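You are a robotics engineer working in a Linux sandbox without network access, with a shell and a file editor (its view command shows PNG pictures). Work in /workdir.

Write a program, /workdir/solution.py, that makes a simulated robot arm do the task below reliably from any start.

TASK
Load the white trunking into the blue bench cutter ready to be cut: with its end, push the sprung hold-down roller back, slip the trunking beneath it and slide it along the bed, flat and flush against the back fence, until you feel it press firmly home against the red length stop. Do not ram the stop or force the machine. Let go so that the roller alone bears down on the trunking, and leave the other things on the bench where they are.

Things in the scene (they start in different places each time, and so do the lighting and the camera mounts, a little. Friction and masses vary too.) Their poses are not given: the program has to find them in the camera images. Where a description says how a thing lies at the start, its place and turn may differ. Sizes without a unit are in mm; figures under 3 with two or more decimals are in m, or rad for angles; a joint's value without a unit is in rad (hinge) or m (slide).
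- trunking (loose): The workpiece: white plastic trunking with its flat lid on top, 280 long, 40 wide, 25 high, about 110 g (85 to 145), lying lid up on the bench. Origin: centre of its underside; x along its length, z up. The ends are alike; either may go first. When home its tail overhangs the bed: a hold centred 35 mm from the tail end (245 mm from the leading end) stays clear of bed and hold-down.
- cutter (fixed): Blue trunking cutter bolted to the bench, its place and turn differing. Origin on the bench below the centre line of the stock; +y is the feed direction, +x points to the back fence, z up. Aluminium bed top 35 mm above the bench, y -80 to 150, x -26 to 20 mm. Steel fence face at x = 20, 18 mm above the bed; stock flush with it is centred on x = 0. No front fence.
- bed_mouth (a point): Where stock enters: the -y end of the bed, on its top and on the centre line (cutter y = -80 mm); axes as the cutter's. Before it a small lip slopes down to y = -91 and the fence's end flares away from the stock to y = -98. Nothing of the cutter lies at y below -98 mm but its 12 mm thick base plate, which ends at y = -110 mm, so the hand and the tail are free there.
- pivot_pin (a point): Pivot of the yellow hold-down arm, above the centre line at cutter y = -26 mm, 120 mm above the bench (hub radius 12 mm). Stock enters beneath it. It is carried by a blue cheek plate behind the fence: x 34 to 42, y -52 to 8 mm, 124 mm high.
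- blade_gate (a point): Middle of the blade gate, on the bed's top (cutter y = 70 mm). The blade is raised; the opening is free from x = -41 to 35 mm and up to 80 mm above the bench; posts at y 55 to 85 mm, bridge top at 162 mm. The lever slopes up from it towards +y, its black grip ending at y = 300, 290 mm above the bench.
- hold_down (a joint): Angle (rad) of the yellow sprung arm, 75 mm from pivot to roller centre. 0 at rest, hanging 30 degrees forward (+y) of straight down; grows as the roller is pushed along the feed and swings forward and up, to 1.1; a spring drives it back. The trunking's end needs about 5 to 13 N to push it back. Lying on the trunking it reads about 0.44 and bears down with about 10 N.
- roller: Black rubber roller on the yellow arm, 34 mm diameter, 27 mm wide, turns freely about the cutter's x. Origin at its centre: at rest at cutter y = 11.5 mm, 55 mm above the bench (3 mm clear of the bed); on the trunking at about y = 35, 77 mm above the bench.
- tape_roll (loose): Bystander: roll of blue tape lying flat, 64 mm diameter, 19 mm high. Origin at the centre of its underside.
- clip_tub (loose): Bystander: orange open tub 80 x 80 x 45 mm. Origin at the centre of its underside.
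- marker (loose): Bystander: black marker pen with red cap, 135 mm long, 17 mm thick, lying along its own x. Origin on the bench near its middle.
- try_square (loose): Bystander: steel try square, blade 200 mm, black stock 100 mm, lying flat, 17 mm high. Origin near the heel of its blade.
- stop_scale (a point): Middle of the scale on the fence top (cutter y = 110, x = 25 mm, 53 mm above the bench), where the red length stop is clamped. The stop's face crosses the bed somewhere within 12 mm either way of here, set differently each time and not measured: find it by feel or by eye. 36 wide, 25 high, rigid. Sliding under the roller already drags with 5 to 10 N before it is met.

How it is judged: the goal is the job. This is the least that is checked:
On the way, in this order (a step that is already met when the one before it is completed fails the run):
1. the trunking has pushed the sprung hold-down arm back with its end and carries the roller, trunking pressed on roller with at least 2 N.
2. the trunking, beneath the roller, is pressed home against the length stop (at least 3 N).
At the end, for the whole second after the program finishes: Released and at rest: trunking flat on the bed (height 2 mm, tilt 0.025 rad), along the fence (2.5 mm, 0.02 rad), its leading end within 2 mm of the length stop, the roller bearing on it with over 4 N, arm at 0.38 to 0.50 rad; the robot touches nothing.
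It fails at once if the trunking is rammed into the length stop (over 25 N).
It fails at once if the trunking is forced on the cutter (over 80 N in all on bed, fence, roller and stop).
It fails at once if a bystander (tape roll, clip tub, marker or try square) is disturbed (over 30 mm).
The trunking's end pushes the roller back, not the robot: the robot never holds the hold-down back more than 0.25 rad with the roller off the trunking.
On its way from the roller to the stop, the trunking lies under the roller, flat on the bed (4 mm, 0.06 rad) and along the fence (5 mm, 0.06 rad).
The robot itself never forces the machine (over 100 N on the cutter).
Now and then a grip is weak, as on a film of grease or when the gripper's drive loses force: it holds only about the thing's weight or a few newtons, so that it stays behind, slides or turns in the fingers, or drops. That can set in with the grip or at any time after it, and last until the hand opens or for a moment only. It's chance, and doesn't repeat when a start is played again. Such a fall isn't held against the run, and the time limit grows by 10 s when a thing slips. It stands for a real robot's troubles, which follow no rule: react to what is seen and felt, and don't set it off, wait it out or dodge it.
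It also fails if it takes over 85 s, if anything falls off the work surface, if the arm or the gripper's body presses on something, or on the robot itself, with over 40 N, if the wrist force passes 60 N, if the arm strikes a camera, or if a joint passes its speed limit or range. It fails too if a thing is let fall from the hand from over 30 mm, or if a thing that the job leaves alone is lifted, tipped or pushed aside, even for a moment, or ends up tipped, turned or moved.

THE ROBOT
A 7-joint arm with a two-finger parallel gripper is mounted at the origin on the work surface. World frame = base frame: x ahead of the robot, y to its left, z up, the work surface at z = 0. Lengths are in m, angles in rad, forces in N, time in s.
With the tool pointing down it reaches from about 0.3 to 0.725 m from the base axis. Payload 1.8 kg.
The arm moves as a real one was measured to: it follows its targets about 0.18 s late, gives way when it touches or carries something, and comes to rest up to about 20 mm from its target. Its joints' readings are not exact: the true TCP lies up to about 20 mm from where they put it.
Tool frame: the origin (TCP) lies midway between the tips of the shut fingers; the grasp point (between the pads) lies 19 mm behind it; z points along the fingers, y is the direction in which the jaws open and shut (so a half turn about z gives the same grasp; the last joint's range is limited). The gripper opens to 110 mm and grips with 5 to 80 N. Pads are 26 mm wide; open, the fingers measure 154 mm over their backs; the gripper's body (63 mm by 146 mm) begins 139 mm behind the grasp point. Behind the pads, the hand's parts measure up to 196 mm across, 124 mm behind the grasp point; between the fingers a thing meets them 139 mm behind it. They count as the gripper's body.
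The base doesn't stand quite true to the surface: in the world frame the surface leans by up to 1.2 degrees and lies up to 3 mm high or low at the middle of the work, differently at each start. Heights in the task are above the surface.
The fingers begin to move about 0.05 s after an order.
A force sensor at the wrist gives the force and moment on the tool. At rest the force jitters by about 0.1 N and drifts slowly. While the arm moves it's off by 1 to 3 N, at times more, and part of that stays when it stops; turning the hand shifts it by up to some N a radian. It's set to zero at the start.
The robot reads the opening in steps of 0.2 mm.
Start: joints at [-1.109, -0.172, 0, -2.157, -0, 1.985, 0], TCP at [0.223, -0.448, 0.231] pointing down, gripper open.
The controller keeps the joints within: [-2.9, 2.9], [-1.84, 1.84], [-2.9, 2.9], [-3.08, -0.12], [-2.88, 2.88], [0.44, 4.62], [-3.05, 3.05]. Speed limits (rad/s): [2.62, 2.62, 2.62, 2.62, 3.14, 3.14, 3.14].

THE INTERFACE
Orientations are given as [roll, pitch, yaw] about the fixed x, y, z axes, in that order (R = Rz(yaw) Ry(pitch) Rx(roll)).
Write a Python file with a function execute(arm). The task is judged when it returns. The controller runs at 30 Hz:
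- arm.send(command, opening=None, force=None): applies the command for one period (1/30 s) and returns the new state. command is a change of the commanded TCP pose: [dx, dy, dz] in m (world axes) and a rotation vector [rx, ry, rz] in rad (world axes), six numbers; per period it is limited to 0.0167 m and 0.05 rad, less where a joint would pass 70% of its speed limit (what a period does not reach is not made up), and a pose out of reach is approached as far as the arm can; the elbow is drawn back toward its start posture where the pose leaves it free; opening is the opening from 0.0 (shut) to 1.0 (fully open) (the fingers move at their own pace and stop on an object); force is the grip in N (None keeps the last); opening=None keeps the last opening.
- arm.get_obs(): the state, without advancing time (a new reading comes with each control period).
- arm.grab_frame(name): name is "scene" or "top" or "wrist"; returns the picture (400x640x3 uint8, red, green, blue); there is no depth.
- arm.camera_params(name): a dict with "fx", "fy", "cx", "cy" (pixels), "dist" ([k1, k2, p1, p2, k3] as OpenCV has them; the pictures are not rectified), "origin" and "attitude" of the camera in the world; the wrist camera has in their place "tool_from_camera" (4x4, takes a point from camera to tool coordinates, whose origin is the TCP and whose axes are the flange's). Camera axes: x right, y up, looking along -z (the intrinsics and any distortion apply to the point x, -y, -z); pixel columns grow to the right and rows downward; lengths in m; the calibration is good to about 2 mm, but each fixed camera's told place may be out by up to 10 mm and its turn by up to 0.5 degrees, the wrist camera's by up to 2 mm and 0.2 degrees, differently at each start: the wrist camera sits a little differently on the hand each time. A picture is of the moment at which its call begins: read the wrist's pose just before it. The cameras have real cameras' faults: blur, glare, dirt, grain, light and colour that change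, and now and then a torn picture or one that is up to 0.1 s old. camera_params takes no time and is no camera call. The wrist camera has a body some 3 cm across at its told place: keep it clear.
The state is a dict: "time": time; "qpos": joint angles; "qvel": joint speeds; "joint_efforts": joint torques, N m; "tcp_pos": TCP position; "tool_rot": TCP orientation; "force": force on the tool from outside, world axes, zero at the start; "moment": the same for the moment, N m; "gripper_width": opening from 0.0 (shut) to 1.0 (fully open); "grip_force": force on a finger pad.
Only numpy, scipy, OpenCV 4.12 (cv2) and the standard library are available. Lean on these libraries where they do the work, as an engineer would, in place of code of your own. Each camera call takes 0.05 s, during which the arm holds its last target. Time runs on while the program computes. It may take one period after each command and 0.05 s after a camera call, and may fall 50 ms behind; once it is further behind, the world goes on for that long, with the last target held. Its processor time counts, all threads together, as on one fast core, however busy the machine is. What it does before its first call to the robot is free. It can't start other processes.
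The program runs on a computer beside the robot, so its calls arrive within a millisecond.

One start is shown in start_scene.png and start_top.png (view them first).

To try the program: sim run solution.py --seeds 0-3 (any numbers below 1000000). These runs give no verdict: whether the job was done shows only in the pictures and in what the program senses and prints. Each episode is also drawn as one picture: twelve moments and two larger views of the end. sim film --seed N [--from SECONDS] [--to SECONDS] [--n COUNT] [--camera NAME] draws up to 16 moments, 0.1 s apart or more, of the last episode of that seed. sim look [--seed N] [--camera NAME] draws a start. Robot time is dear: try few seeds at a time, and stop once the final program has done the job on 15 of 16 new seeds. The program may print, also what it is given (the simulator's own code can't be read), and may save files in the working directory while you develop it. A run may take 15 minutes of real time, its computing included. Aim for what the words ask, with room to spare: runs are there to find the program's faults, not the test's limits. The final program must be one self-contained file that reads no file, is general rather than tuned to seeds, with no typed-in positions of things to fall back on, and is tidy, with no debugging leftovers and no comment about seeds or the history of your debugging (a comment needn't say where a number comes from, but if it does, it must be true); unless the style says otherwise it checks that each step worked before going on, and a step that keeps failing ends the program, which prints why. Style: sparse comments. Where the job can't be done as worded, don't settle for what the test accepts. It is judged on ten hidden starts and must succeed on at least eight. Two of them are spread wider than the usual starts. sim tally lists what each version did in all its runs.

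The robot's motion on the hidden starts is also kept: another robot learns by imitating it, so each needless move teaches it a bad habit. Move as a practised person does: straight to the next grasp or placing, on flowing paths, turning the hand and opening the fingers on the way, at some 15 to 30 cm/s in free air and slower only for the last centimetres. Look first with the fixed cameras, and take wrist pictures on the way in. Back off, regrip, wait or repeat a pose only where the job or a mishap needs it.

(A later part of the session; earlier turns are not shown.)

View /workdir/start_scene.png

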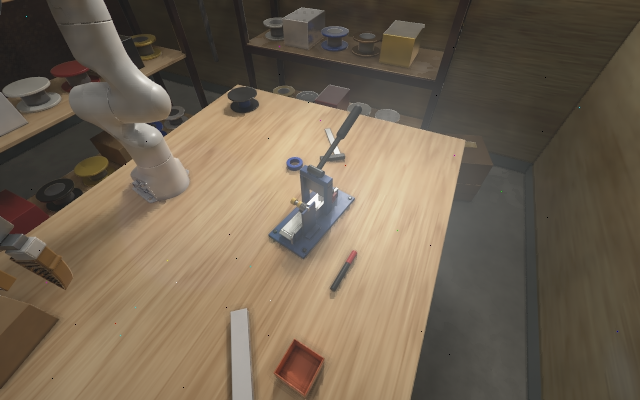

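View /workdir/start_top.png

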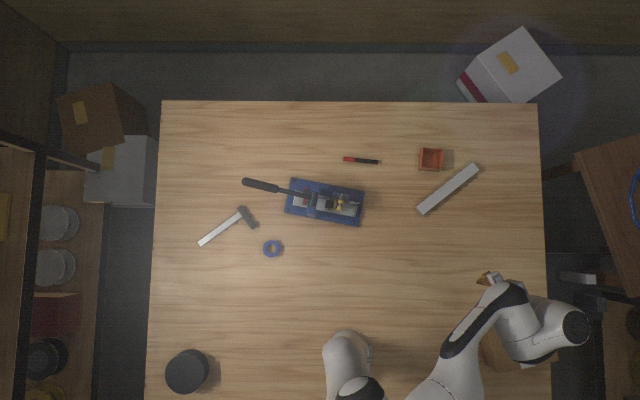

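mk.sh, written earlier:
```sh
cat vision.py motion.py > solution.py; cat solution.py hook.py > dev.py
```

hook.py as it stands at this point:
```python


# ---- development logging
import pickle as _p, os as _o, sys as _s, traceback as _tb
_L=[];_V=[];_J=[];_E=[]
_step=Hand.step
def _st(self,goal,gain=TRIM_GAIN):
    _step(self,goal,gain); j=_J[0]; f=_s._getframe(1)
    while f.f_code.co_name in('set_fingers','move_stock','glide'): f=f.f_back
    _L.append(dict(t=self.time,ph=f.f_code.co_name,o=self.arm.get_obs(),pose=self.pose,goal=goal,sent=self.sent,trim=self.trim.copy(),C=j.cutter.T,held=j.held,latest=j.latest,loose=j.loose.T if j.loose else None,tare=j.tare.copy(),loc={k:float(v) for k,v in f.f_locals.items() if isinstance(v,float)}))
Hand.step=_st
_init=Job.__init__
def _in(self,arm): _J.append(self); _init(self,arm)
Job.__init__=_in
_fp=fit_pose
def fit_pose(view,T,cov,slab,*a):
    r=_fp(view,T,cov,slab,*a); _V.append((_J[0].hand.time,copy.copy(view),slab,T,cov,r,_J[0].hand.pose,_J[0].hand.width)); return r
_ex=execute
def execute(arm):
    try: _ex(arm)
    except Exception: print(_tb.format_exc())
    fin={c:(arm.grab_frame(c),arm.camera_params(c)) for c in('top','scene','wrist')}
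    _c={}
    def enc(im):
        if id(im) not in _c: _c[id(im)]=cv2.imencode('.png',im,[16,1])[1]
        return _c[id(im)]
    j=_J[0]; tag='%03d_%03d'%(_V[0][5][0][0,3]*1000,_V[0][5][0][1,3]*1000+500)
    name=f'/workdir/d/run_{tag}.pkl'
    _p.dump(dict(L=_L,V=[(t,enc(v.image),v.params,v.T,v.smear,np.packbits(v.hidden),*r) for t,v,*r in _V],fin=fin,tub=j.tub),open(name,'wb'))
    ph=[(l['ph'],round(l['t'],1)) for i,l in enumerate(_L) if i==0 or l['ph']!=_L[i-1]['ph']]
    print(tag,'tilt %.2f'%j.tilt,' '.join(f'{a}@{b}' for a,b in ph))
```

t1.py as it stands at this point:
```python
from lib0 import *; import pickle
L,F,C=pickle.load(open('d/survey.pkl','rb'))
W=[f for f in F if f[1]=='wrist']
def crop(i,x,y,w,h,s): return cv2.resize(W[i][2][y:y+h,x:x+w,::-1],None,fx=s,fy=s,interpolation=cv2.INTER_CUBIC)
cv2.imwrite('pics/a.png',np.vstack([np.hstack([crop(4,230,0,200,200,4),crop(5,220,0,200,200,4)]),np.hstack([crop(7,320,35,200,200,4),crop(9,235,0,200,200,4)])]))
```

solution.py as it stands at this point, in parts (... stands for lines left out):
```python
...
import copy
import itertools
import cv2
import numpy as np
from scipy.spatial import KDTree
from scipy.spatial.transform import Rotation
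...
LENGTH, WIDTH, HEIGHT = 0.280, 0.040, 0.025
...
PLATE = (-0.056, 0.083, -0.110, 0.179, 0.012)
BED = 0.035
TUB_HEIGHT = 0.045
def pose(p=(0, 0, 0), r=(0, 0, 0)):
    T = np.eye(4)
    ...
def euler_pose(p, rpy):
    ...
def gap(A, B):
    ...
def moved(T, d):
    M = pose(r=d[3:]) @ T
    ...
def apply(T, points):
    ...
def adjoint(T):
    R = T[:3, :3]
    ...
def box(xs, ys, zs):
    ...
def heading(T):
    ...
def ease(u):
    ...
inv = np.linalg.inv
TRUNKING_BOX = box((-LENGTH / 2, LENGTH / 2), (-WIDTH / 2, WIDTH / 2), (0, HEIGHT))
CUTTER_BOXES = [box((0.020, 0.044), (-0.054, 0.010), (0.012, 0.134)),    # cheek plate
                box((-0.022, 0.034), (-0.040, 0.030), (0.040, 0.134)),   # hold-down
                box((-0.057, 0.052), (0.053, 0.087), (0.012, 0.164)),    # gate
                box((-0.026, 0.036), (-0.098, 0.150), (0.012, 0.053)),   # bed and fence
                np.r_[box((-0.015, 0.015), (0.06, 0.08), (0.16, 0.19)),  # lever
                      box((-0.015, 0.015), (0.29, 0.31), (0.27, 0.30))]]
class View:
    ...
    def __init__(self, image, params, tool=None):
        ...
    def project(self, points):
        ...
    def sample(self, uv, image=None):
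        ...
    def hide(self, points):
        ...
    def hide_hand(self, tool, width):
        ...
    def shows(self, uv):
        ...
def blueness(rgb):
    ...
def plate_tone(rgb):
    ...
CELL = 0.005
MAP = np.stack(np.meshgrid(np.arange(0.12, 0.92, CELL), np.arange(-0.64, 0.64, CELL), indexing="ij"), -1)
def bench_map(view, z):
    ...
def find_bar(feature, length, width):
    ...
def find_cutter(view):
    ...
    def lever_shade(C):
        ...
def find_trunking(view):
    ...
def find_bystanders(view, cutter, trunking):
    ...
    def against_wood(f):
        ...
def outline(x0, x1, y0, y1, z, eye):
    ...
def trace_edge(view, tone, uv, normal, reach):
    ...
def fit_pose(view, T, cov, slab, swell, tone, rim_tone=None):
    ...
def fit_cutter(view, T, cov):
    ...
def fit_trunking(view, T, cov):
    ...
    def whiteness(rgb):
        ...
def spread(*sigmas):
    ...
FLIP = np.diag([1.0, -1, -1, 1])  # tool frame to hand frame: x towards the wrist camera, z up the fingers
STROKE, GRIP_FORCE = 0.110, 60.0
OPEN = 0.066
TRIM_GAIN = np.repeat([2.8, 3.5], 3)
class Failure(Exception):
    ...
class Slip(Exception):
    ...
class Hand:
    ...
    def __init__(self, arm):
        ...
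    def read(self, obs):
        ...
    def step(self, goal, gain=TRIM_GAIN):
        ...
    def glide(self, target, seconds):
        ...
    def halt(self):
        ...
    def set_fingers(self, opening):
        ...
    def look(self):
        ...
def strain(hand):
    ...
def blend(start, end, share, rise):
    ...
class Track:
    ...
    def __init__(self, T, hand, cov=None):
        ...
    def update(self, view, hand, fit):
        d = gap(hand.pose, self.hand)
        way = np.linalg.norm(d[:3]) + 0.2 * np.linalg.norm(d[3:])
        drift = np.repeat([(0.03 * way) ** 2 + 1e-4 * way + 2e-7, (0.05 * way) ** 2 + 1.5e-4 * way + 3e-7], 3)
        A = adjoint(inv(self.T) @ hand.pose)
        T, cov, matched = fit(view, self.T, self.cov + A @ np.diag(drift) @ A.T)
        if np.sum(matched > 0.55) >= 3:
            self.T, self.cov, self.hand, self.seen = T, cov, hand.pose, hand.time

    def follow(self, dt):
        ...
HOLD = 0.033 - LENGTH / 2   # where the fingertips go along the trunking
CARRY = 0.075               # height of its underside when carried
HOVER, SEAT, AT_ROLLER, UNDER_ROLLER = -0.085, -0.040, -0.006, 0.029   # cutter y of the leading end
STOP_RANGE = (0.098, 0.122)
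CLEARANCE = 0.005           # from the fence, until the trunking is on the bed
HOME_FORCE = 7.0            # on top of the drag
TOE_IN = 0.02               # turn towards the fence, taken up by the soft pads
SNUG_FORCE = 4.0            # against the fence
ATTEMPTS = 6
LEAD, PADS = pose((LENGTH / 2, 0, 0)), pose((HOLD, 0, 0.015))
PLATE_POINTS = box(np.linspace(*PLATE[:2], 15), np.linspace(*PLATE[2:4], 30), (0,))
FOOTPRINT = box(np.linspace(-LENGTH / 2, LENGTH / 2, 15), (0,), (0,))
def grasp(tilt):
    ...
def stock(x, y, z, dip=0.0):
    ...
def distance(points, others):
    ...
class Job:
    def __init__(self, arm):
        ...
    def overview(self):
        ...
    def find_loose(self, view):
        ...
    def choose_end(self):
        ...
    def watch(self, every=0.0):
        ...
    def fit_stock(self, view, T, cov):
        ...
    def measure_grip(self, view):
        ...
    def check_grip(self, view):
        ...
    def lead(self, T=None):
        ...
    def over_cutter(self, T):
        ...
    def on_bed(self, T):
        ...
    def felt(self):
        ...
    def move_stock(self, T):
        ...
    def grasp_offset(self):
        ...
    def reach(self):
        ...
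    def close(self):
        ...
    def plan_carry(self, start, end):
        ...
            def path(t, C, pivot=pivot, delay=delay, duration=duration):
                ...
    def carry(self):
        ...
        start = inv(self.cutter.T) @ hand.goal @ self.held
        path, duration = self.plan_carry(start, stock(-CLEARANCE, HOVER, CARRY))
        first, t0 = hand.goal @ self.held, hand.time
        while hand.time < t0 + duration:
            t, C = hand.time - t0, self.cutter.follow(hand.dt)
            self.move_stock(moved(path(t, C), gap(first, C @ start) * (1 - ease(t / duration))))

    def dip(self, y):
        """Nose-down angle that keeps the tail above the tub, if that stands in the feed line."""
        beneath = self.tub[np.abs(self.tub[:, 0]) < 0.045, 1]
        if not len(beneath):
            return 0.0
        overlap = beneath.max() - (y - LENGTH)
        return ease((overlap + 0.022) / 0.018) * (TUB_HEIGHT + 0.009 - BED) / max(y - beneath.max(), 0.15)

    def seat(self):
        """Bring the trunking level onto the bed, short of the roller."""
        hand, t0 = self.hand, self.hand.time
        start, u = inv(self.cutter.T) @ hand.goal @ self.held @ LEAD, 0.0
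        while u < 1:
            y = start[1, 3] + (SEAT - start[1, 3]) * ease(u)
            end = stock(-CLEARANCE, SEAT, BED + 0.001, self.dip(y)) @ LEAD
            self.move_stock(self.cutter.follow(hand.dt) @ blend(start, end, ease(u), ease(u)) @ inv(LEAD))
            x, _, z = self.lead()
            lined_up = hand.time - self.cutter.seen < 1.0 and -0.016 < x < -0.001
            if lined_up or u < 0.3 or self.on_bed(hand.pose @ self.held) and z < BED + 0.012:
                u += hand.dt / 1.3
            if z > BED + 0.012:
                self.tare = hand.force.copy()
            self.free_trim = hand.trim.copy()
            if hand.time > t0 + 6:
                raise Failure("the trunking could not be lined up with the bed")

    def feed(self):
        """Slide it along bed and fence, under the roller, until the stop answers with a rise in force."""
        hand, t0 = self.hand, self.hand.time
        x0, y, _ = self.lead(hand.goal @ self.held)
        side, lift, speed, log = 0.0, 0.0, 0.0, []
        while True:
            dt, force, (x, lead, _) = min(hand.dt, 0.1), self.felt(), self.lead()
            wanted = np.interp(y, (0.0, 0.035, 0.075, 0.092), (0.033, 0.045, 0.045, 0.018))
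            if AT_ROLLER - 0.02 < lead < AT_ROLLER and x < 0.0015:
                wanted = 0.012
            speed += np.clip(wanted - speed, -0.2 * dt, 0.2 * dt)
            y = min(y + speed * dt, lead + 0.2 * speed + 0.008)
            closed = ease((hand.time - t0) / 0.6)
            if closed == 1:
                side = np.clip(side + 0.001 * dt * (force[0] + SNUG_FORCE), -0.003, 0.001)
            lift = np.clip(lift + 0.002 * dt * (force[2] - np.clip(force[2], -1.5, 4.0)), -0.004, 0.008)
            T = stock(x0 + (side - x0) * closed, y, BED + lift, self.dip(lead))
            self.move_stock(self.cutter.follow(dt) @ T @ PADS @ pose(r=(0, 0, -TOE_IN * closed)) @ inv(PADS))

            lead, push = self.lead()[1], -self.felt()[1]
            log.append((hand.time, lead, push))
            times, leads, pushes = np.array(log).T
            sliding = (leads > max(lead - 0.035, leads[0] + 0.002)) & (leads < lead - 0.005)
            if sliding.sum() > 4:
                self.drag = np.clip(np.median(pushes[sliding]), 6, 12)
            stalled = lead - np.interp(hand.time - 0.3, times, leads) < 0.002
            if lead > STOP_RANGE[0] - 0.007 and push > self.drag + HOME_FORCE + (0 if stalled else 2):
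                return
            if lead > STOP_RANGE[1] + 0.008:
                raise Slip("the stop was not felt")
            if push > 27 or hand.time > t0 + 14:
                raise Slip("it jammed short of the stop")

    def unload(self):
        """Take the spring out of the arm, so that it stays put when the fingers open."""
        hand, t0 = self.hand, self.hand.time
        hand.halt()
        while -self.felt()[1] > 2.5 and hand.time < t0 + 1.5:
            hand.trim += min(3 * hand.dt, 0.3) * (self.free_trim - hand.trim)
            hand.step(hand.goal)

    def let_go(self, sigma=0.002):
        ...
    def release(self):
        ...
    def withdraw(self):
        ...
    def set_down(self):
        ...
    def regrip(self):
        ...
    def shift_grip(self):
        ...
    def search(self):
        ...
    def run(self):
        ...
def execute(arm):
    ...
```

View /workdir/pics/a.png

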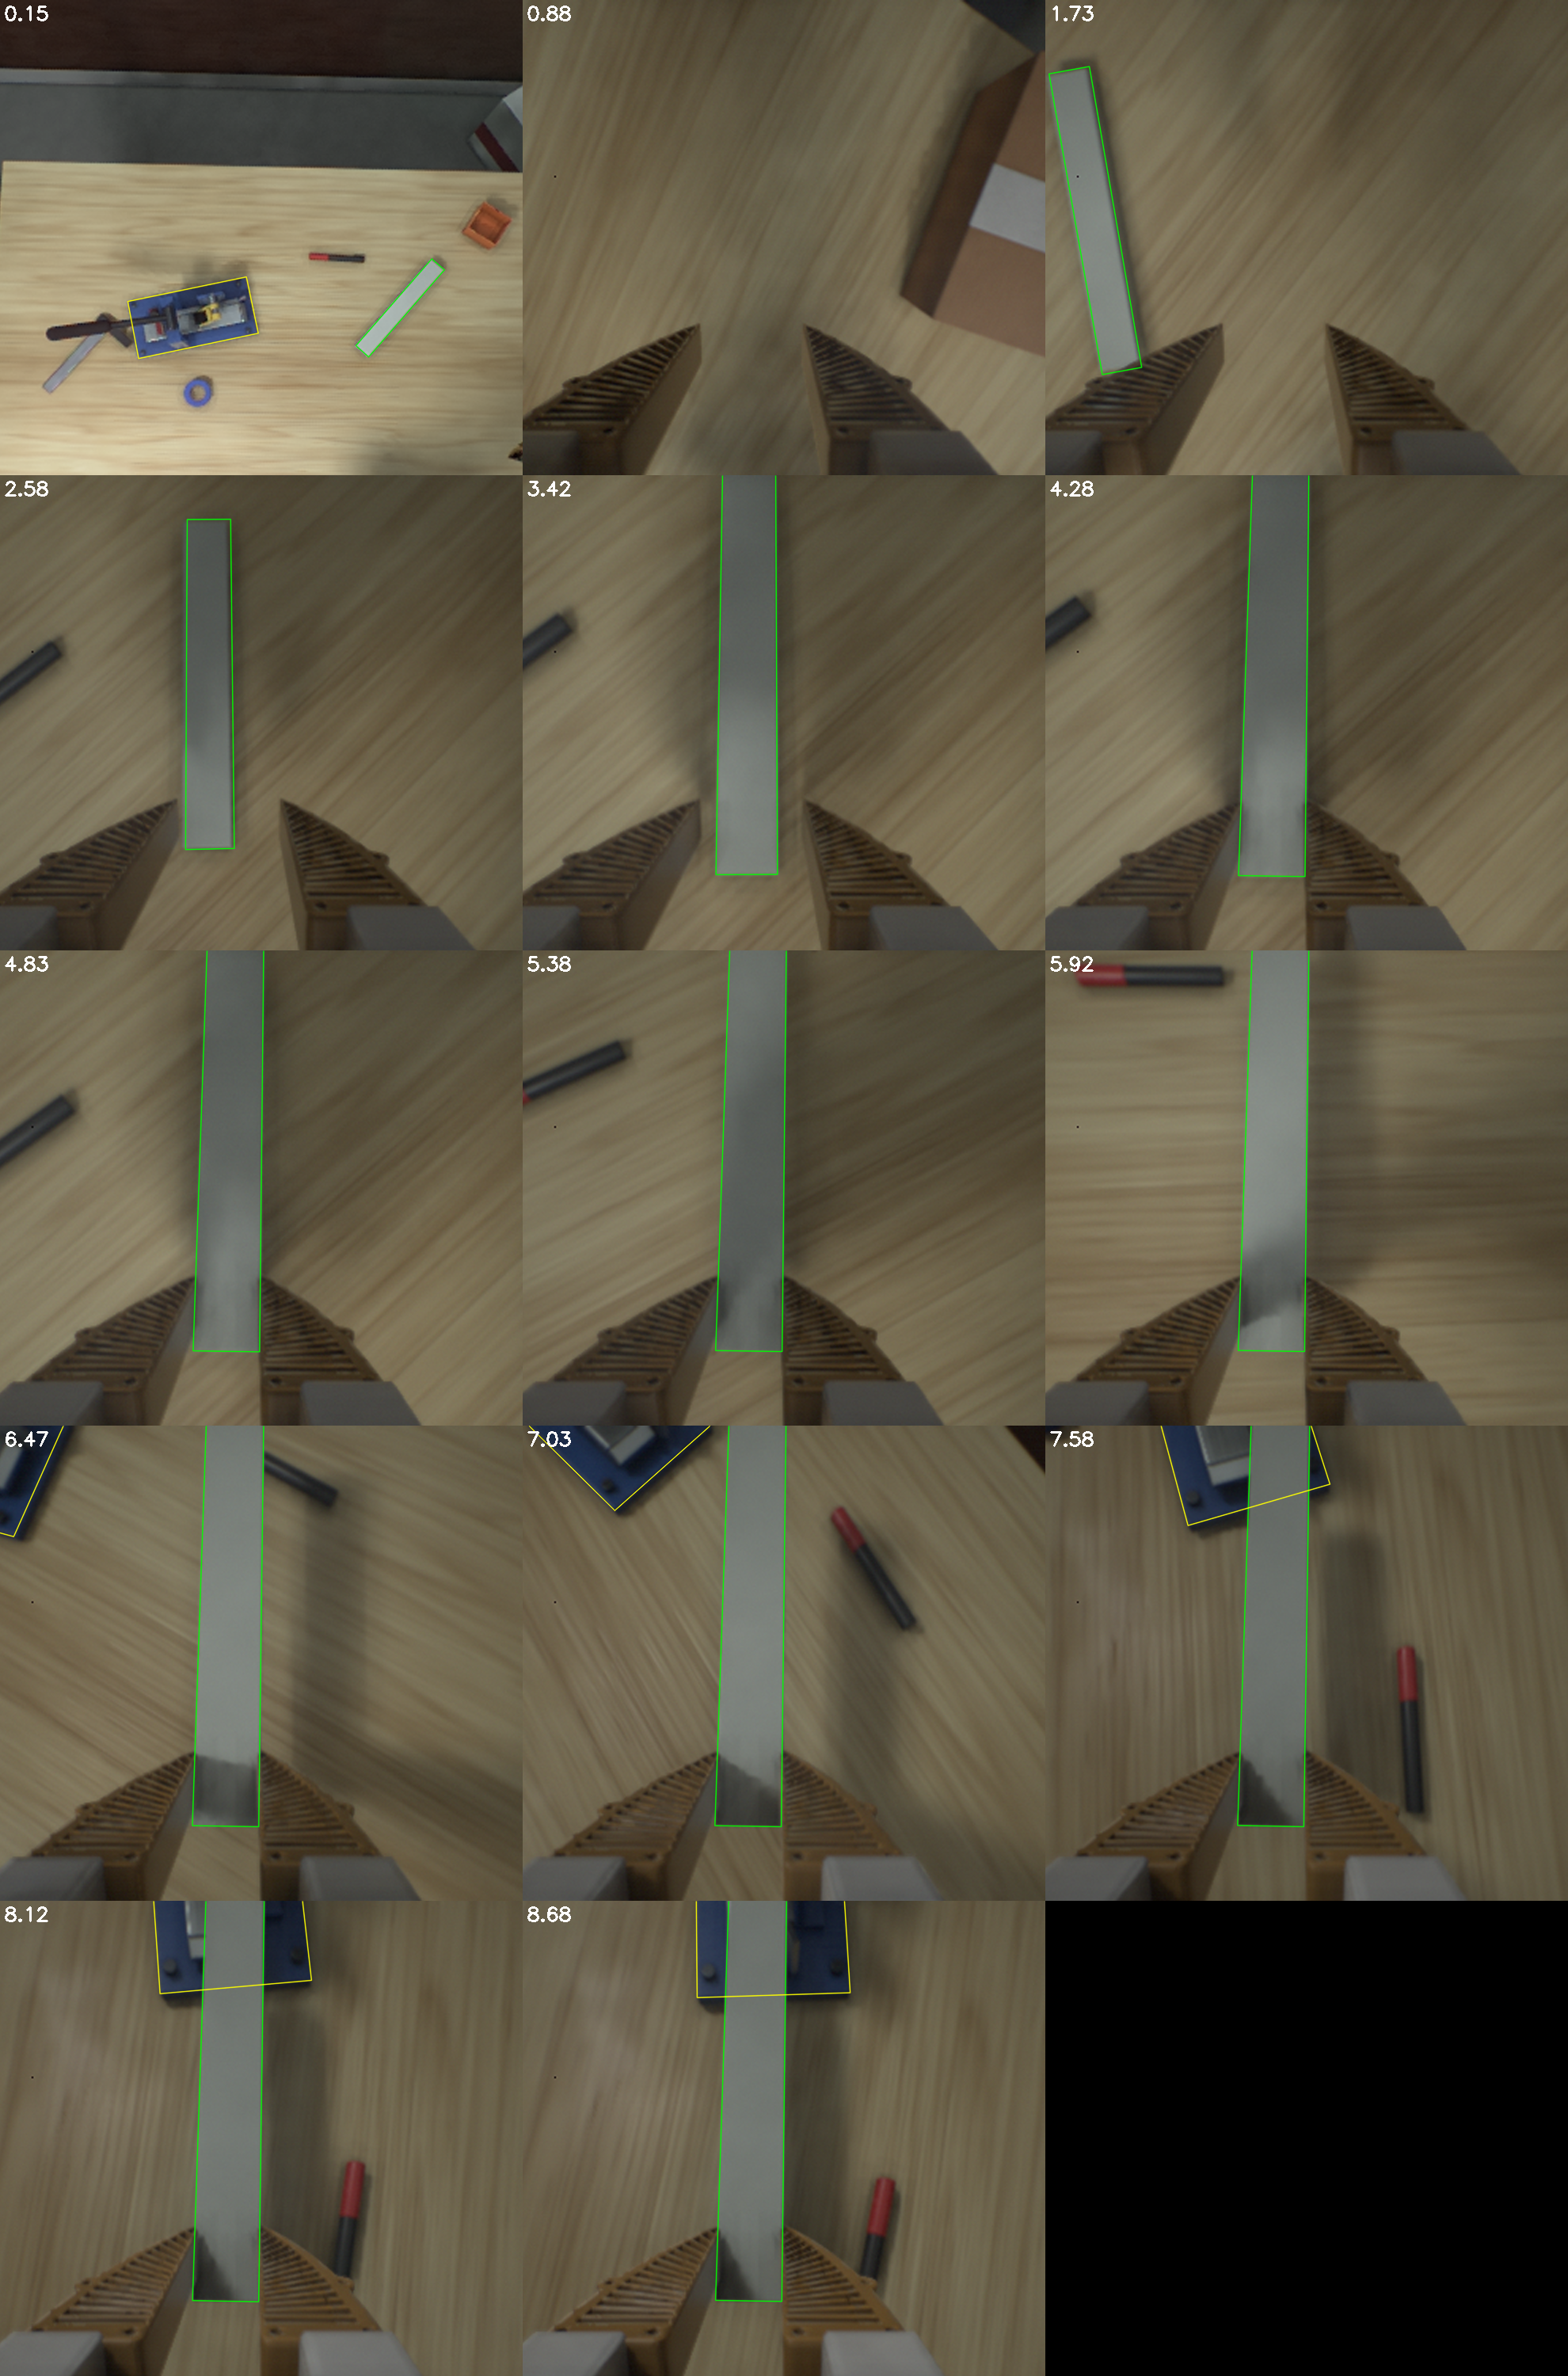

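```bash
cd /workdir; python3 - <<'E'
s=open('motion.py').read()
a=s.index("    def dip("); b=s.index("    def feed")
s=s[:a]+'''    def dip(self, y):
        """Nose-down angle that keeps tail and fingers above the tub, if that stands in the feed line."""
        angle = 0.0
        for half_width, rear in ((0.028, y - LENGTH), (0.047, y - LENGTH + 0.015)):
            front = self.tub[np.abs(self.tub[:, 0]) < half_width, 1].max(initial=-1)
            angle = max(angle, ease((front - rear) / 0.012 + 1) * (TUB_HEIGHT + 0.009 - BED) / max(y - front, 0.15))
        return angle

    def seat(self):
        """Bring the trunking level onto the bed, short of the roller."""
        hand, t0 = self.hand, self.hand.time
        start, u = inv(self.cutter.smooth) @ hand.goal @ self.held @ LEAD, 0.0
        while u < 1:
            y, z = start[1:3, 3] + ((max(SEAT, start[1, 3]), BED + 0.002) - start[1:3, 3]) * ease(u)
            square = ease((hand.time - t0) / 0.8)
            T = blend(start, stock(-CLEARANCE, y, z, self.dip(y)) @ LEAD, square, 1)
            T[1, 3] = y
            self.move_stock(self.cutter.follow(hand.dt) @ T @ inv(LEAD))
            x, _, z = self.lead()
            lined_up = hand.time - self.cutter.seen < 1.0 and -0.018 < x < -0.001
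            if lined_up or u < 0.35 or z < BED + 0.012:
                u += hand.dt / 1.3
            if z > BED + 0.012:
                self.tare = hand.force.copy()
            self.free_trim = hand.trim.copy()
            if hand.time > t0 + 6:
                raise Failure("the trunking could not be lined up with the bed")

'''+s[b:]
s=s.replace("side, lift, speed, log = 0.0, 0.0, 0.0, []","side, lift, speed, log = 0.0, 0.002, 0.0, []").replace("x0, y, _ = self.lead(hand.goal @ self.held)","x0, y, _ = (inv(self.cutter.smooth) @ hand.goal @ self.held @ LEAD)[:3, 3]")
s=s.replace('''        while -self.felt()[1] > 2.5 and hand.time < t0 + 1.5:
            hand.trim += min(3 * hand.dt, 0.3) * (self.free_trim - hand.trim)
''','''        slack = self.free_trim - np.r_[0.006 * self.cutter.T[:3, 1], 0, 0, 0]
        while -self.felt()[1] > 4.5 and hand.time < t0 + 1.2:
            hand.trim += min(4 * hand.dt, 0.3) * (slack - hand.trim)
''')
s=s.replace("1e-4 * way + 2e-7","2e-4 * way + 3e-7")
open('motion.py','w').write(s)
E
cat > fin.py <<'E'
from solution import *; import pickle,sys,dbg
np.set_printoptions(suppress=True,linewidth=220,precision=1)
ims=[]
for tag in sys.argv[1:]:
    D=pickle.load(open(f'd/run_{tag}.pkl','rb')); L=D['L']; l=L[-1]; im,p=D['fin']['wrist']
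    v=View(im,p,l['pose']@FLIP); v.hide_hand(l['pose']@FLIP,.074); v2=copy.copy(v); v2.hidden=v.hidden.copy(); v2.hide(apply(l['loose'],TRUNKING_BOX))
    C,_,m=fit_cutter(v2,l['C'],spread(.005,.008,.008,.005,.005,.02))
    T0=C@stock(0,(inv(l['C'])@l['loose']@LEAD)[1,3],BED); v.hide(apply(C,box((-.03,.05),(-.05,.2),(.03,.13))))
    T,_,m2=fit_trunking(v,T0,spread(.005,.004,.0002,.001,.001,.03)); S=inv(C)@T
    F=[x for x in L if x['ph']=='feed']; R=l['C'][:3,:3]; f=np.array([(x['o']['force']-x['tare'])@R for x in F])
    P=np.array([[(inv(x['C'])@x['pose']@x['held']@LEAD)[1,3],*(inv(x['C'])@x['pose']@x['held']@pose((HOLD,0,0)))[[0,2],3]] for x in F])*1e3; k=P[:,0]>15
    ts=np.array([x['t'] for x in F]); vel=(P[4:,0]-P[:-4,0])/(ts[4:]-ts[:-4])
    print(tag,'lead',(S@LEAD)[:2,3]*1e3,'mid x %.1f yaw %.0f'%(S[0,3]*1e3,(heading(S)-np.pi/2)*1e3),'| pressed y %.1f'%P[-1,0],'push end %.1f drag %.1f'%(-f[-1,1],-np.median(f[(P[:,0]>50)&(P[:,0]<90),1])),'padx',np.array([P[k,1].min(),P[k,1].max()]),'padz',np.array([P[k,2].min(),P[k,2].max()]),'Fx %.1f Fz %.1f..%.1f'%(f[-1,0],f[k,2].min(),f[k,2].max()),'v90 %.0f'%vel[P[2:-2,0]>90].max(),'T %.1f'%l['t'])
    X,Y=np.meshgrid(np.arange(-.045,.055,.0003),np.arange(.02,-.19,-.0003)); uv=v.project(apply(C,np.dstack([X,Y,X*0+.058])))
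    r=cv2.remap(im,uv.astype(np.float32),None,cv2.INTER_CUBIC)[:,:,::-1].astype(float); r=np.uint8(np.clip(r/np.percentile(r,97),0,1)**.7*255).copy(); cv2.putText(r,tag,(5,20),0,.6,(0,255,0),2); ims.append(r)
cv2.imwrite('pics/a.png',dbg.grid(ims,min(len(ims),4)))
E
sh mk.sh; rm d/run_53[67]_579.pkl; sim run dev.py --seeds 0-3 | grep -v drawn | tee o.txt; python3 fin.py $(grep -o '[0-9]*_[0-9]* tilt' o.txt | cut -d' ' -f1)
```

View /workdir/pics/a.png

```text
seed 0: ran (16.77 s, 0.77 s of it while the program computed)
  peaks (forces smoothed over 0.04 s; joint_speed as a share of its limit): {'wrist_N': 21.27, 'joint_speed': 0.39}
  printed:
    The trunking is home against the stop.
    546_547 tilt 0.36 reach@0.3 close@2.6 carry@2.8 seat@5.4 feed@6.8 unload@13.1 let_go@13.5 withdraw@13.9
seed 1: ran (16.05 s, 0.77 s of it while the program computed)
  peaks (forces smoothed over 0.04 s; joint_speed as a share of its limit): {'wrist_N': 6.7, 'joint_speed': 0.6}
  printed:
    Stopped: the trunking could not be lined up with the bed.
    552_742 tilt 0.36 reach@0.3 close@3.9 carry@4.2 seat@7.9
seed 2: ran (14.53 s, 0.68 s of it while the program computed)
  peaks (forces smoothed over 0.04 s; joint_speed as a share of its limit): {'wrist_N': 4.74, 'joint_speed': 0.39}
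  printed:
    Stopped: the trunking could not be lined up with the bed.
    599_637 tilt 0.06 reach@0.3 close@3.3 carry@3.5 seat@6.5
seed 3: ran (17.31 s, 0.66 s of it while the program computed)
  peaks (forces smoothed over 0.04 s; joint_speed as a share of its limit): {'wrist_N': 18.29, 'joint_speed': 0.54}
  printed:
    The trunking is home against the stop.
    598_514 tilt 0.36 reach@0.3 close@3.0 carry@3.3 seat@6.6 feed@7.9 unload@13.8 let_go@14.2 withdraw@14.6
4 run
546_547 lead [  0.3 116.1] mid x -1.1 yaw -10 | pressed y 116.7 push end 20.2 drag 14.1 padx [-2.5 -0.3] padz [35.4 37. ] Fx -4.3 Fz -1.2..3.2 v90 30 T 14.7
Traceback (most recent call last):
  File "/workdir/fin.py", line 11, in <module>
    P=np.array([[(inv(x['C'])@x['pose']@x['held']@LEAD)[1,3],*(inv(x['C'])@x['pose']@x['held']@pose((HOLD,0,0)))[[0,2],3]] for x in F])*1e3; k=P[:,0]>15
                                                                                                                                               ~^^^^^
IndexError: too many indices for array: array is 1-dimensional, but 2 were indexed
```

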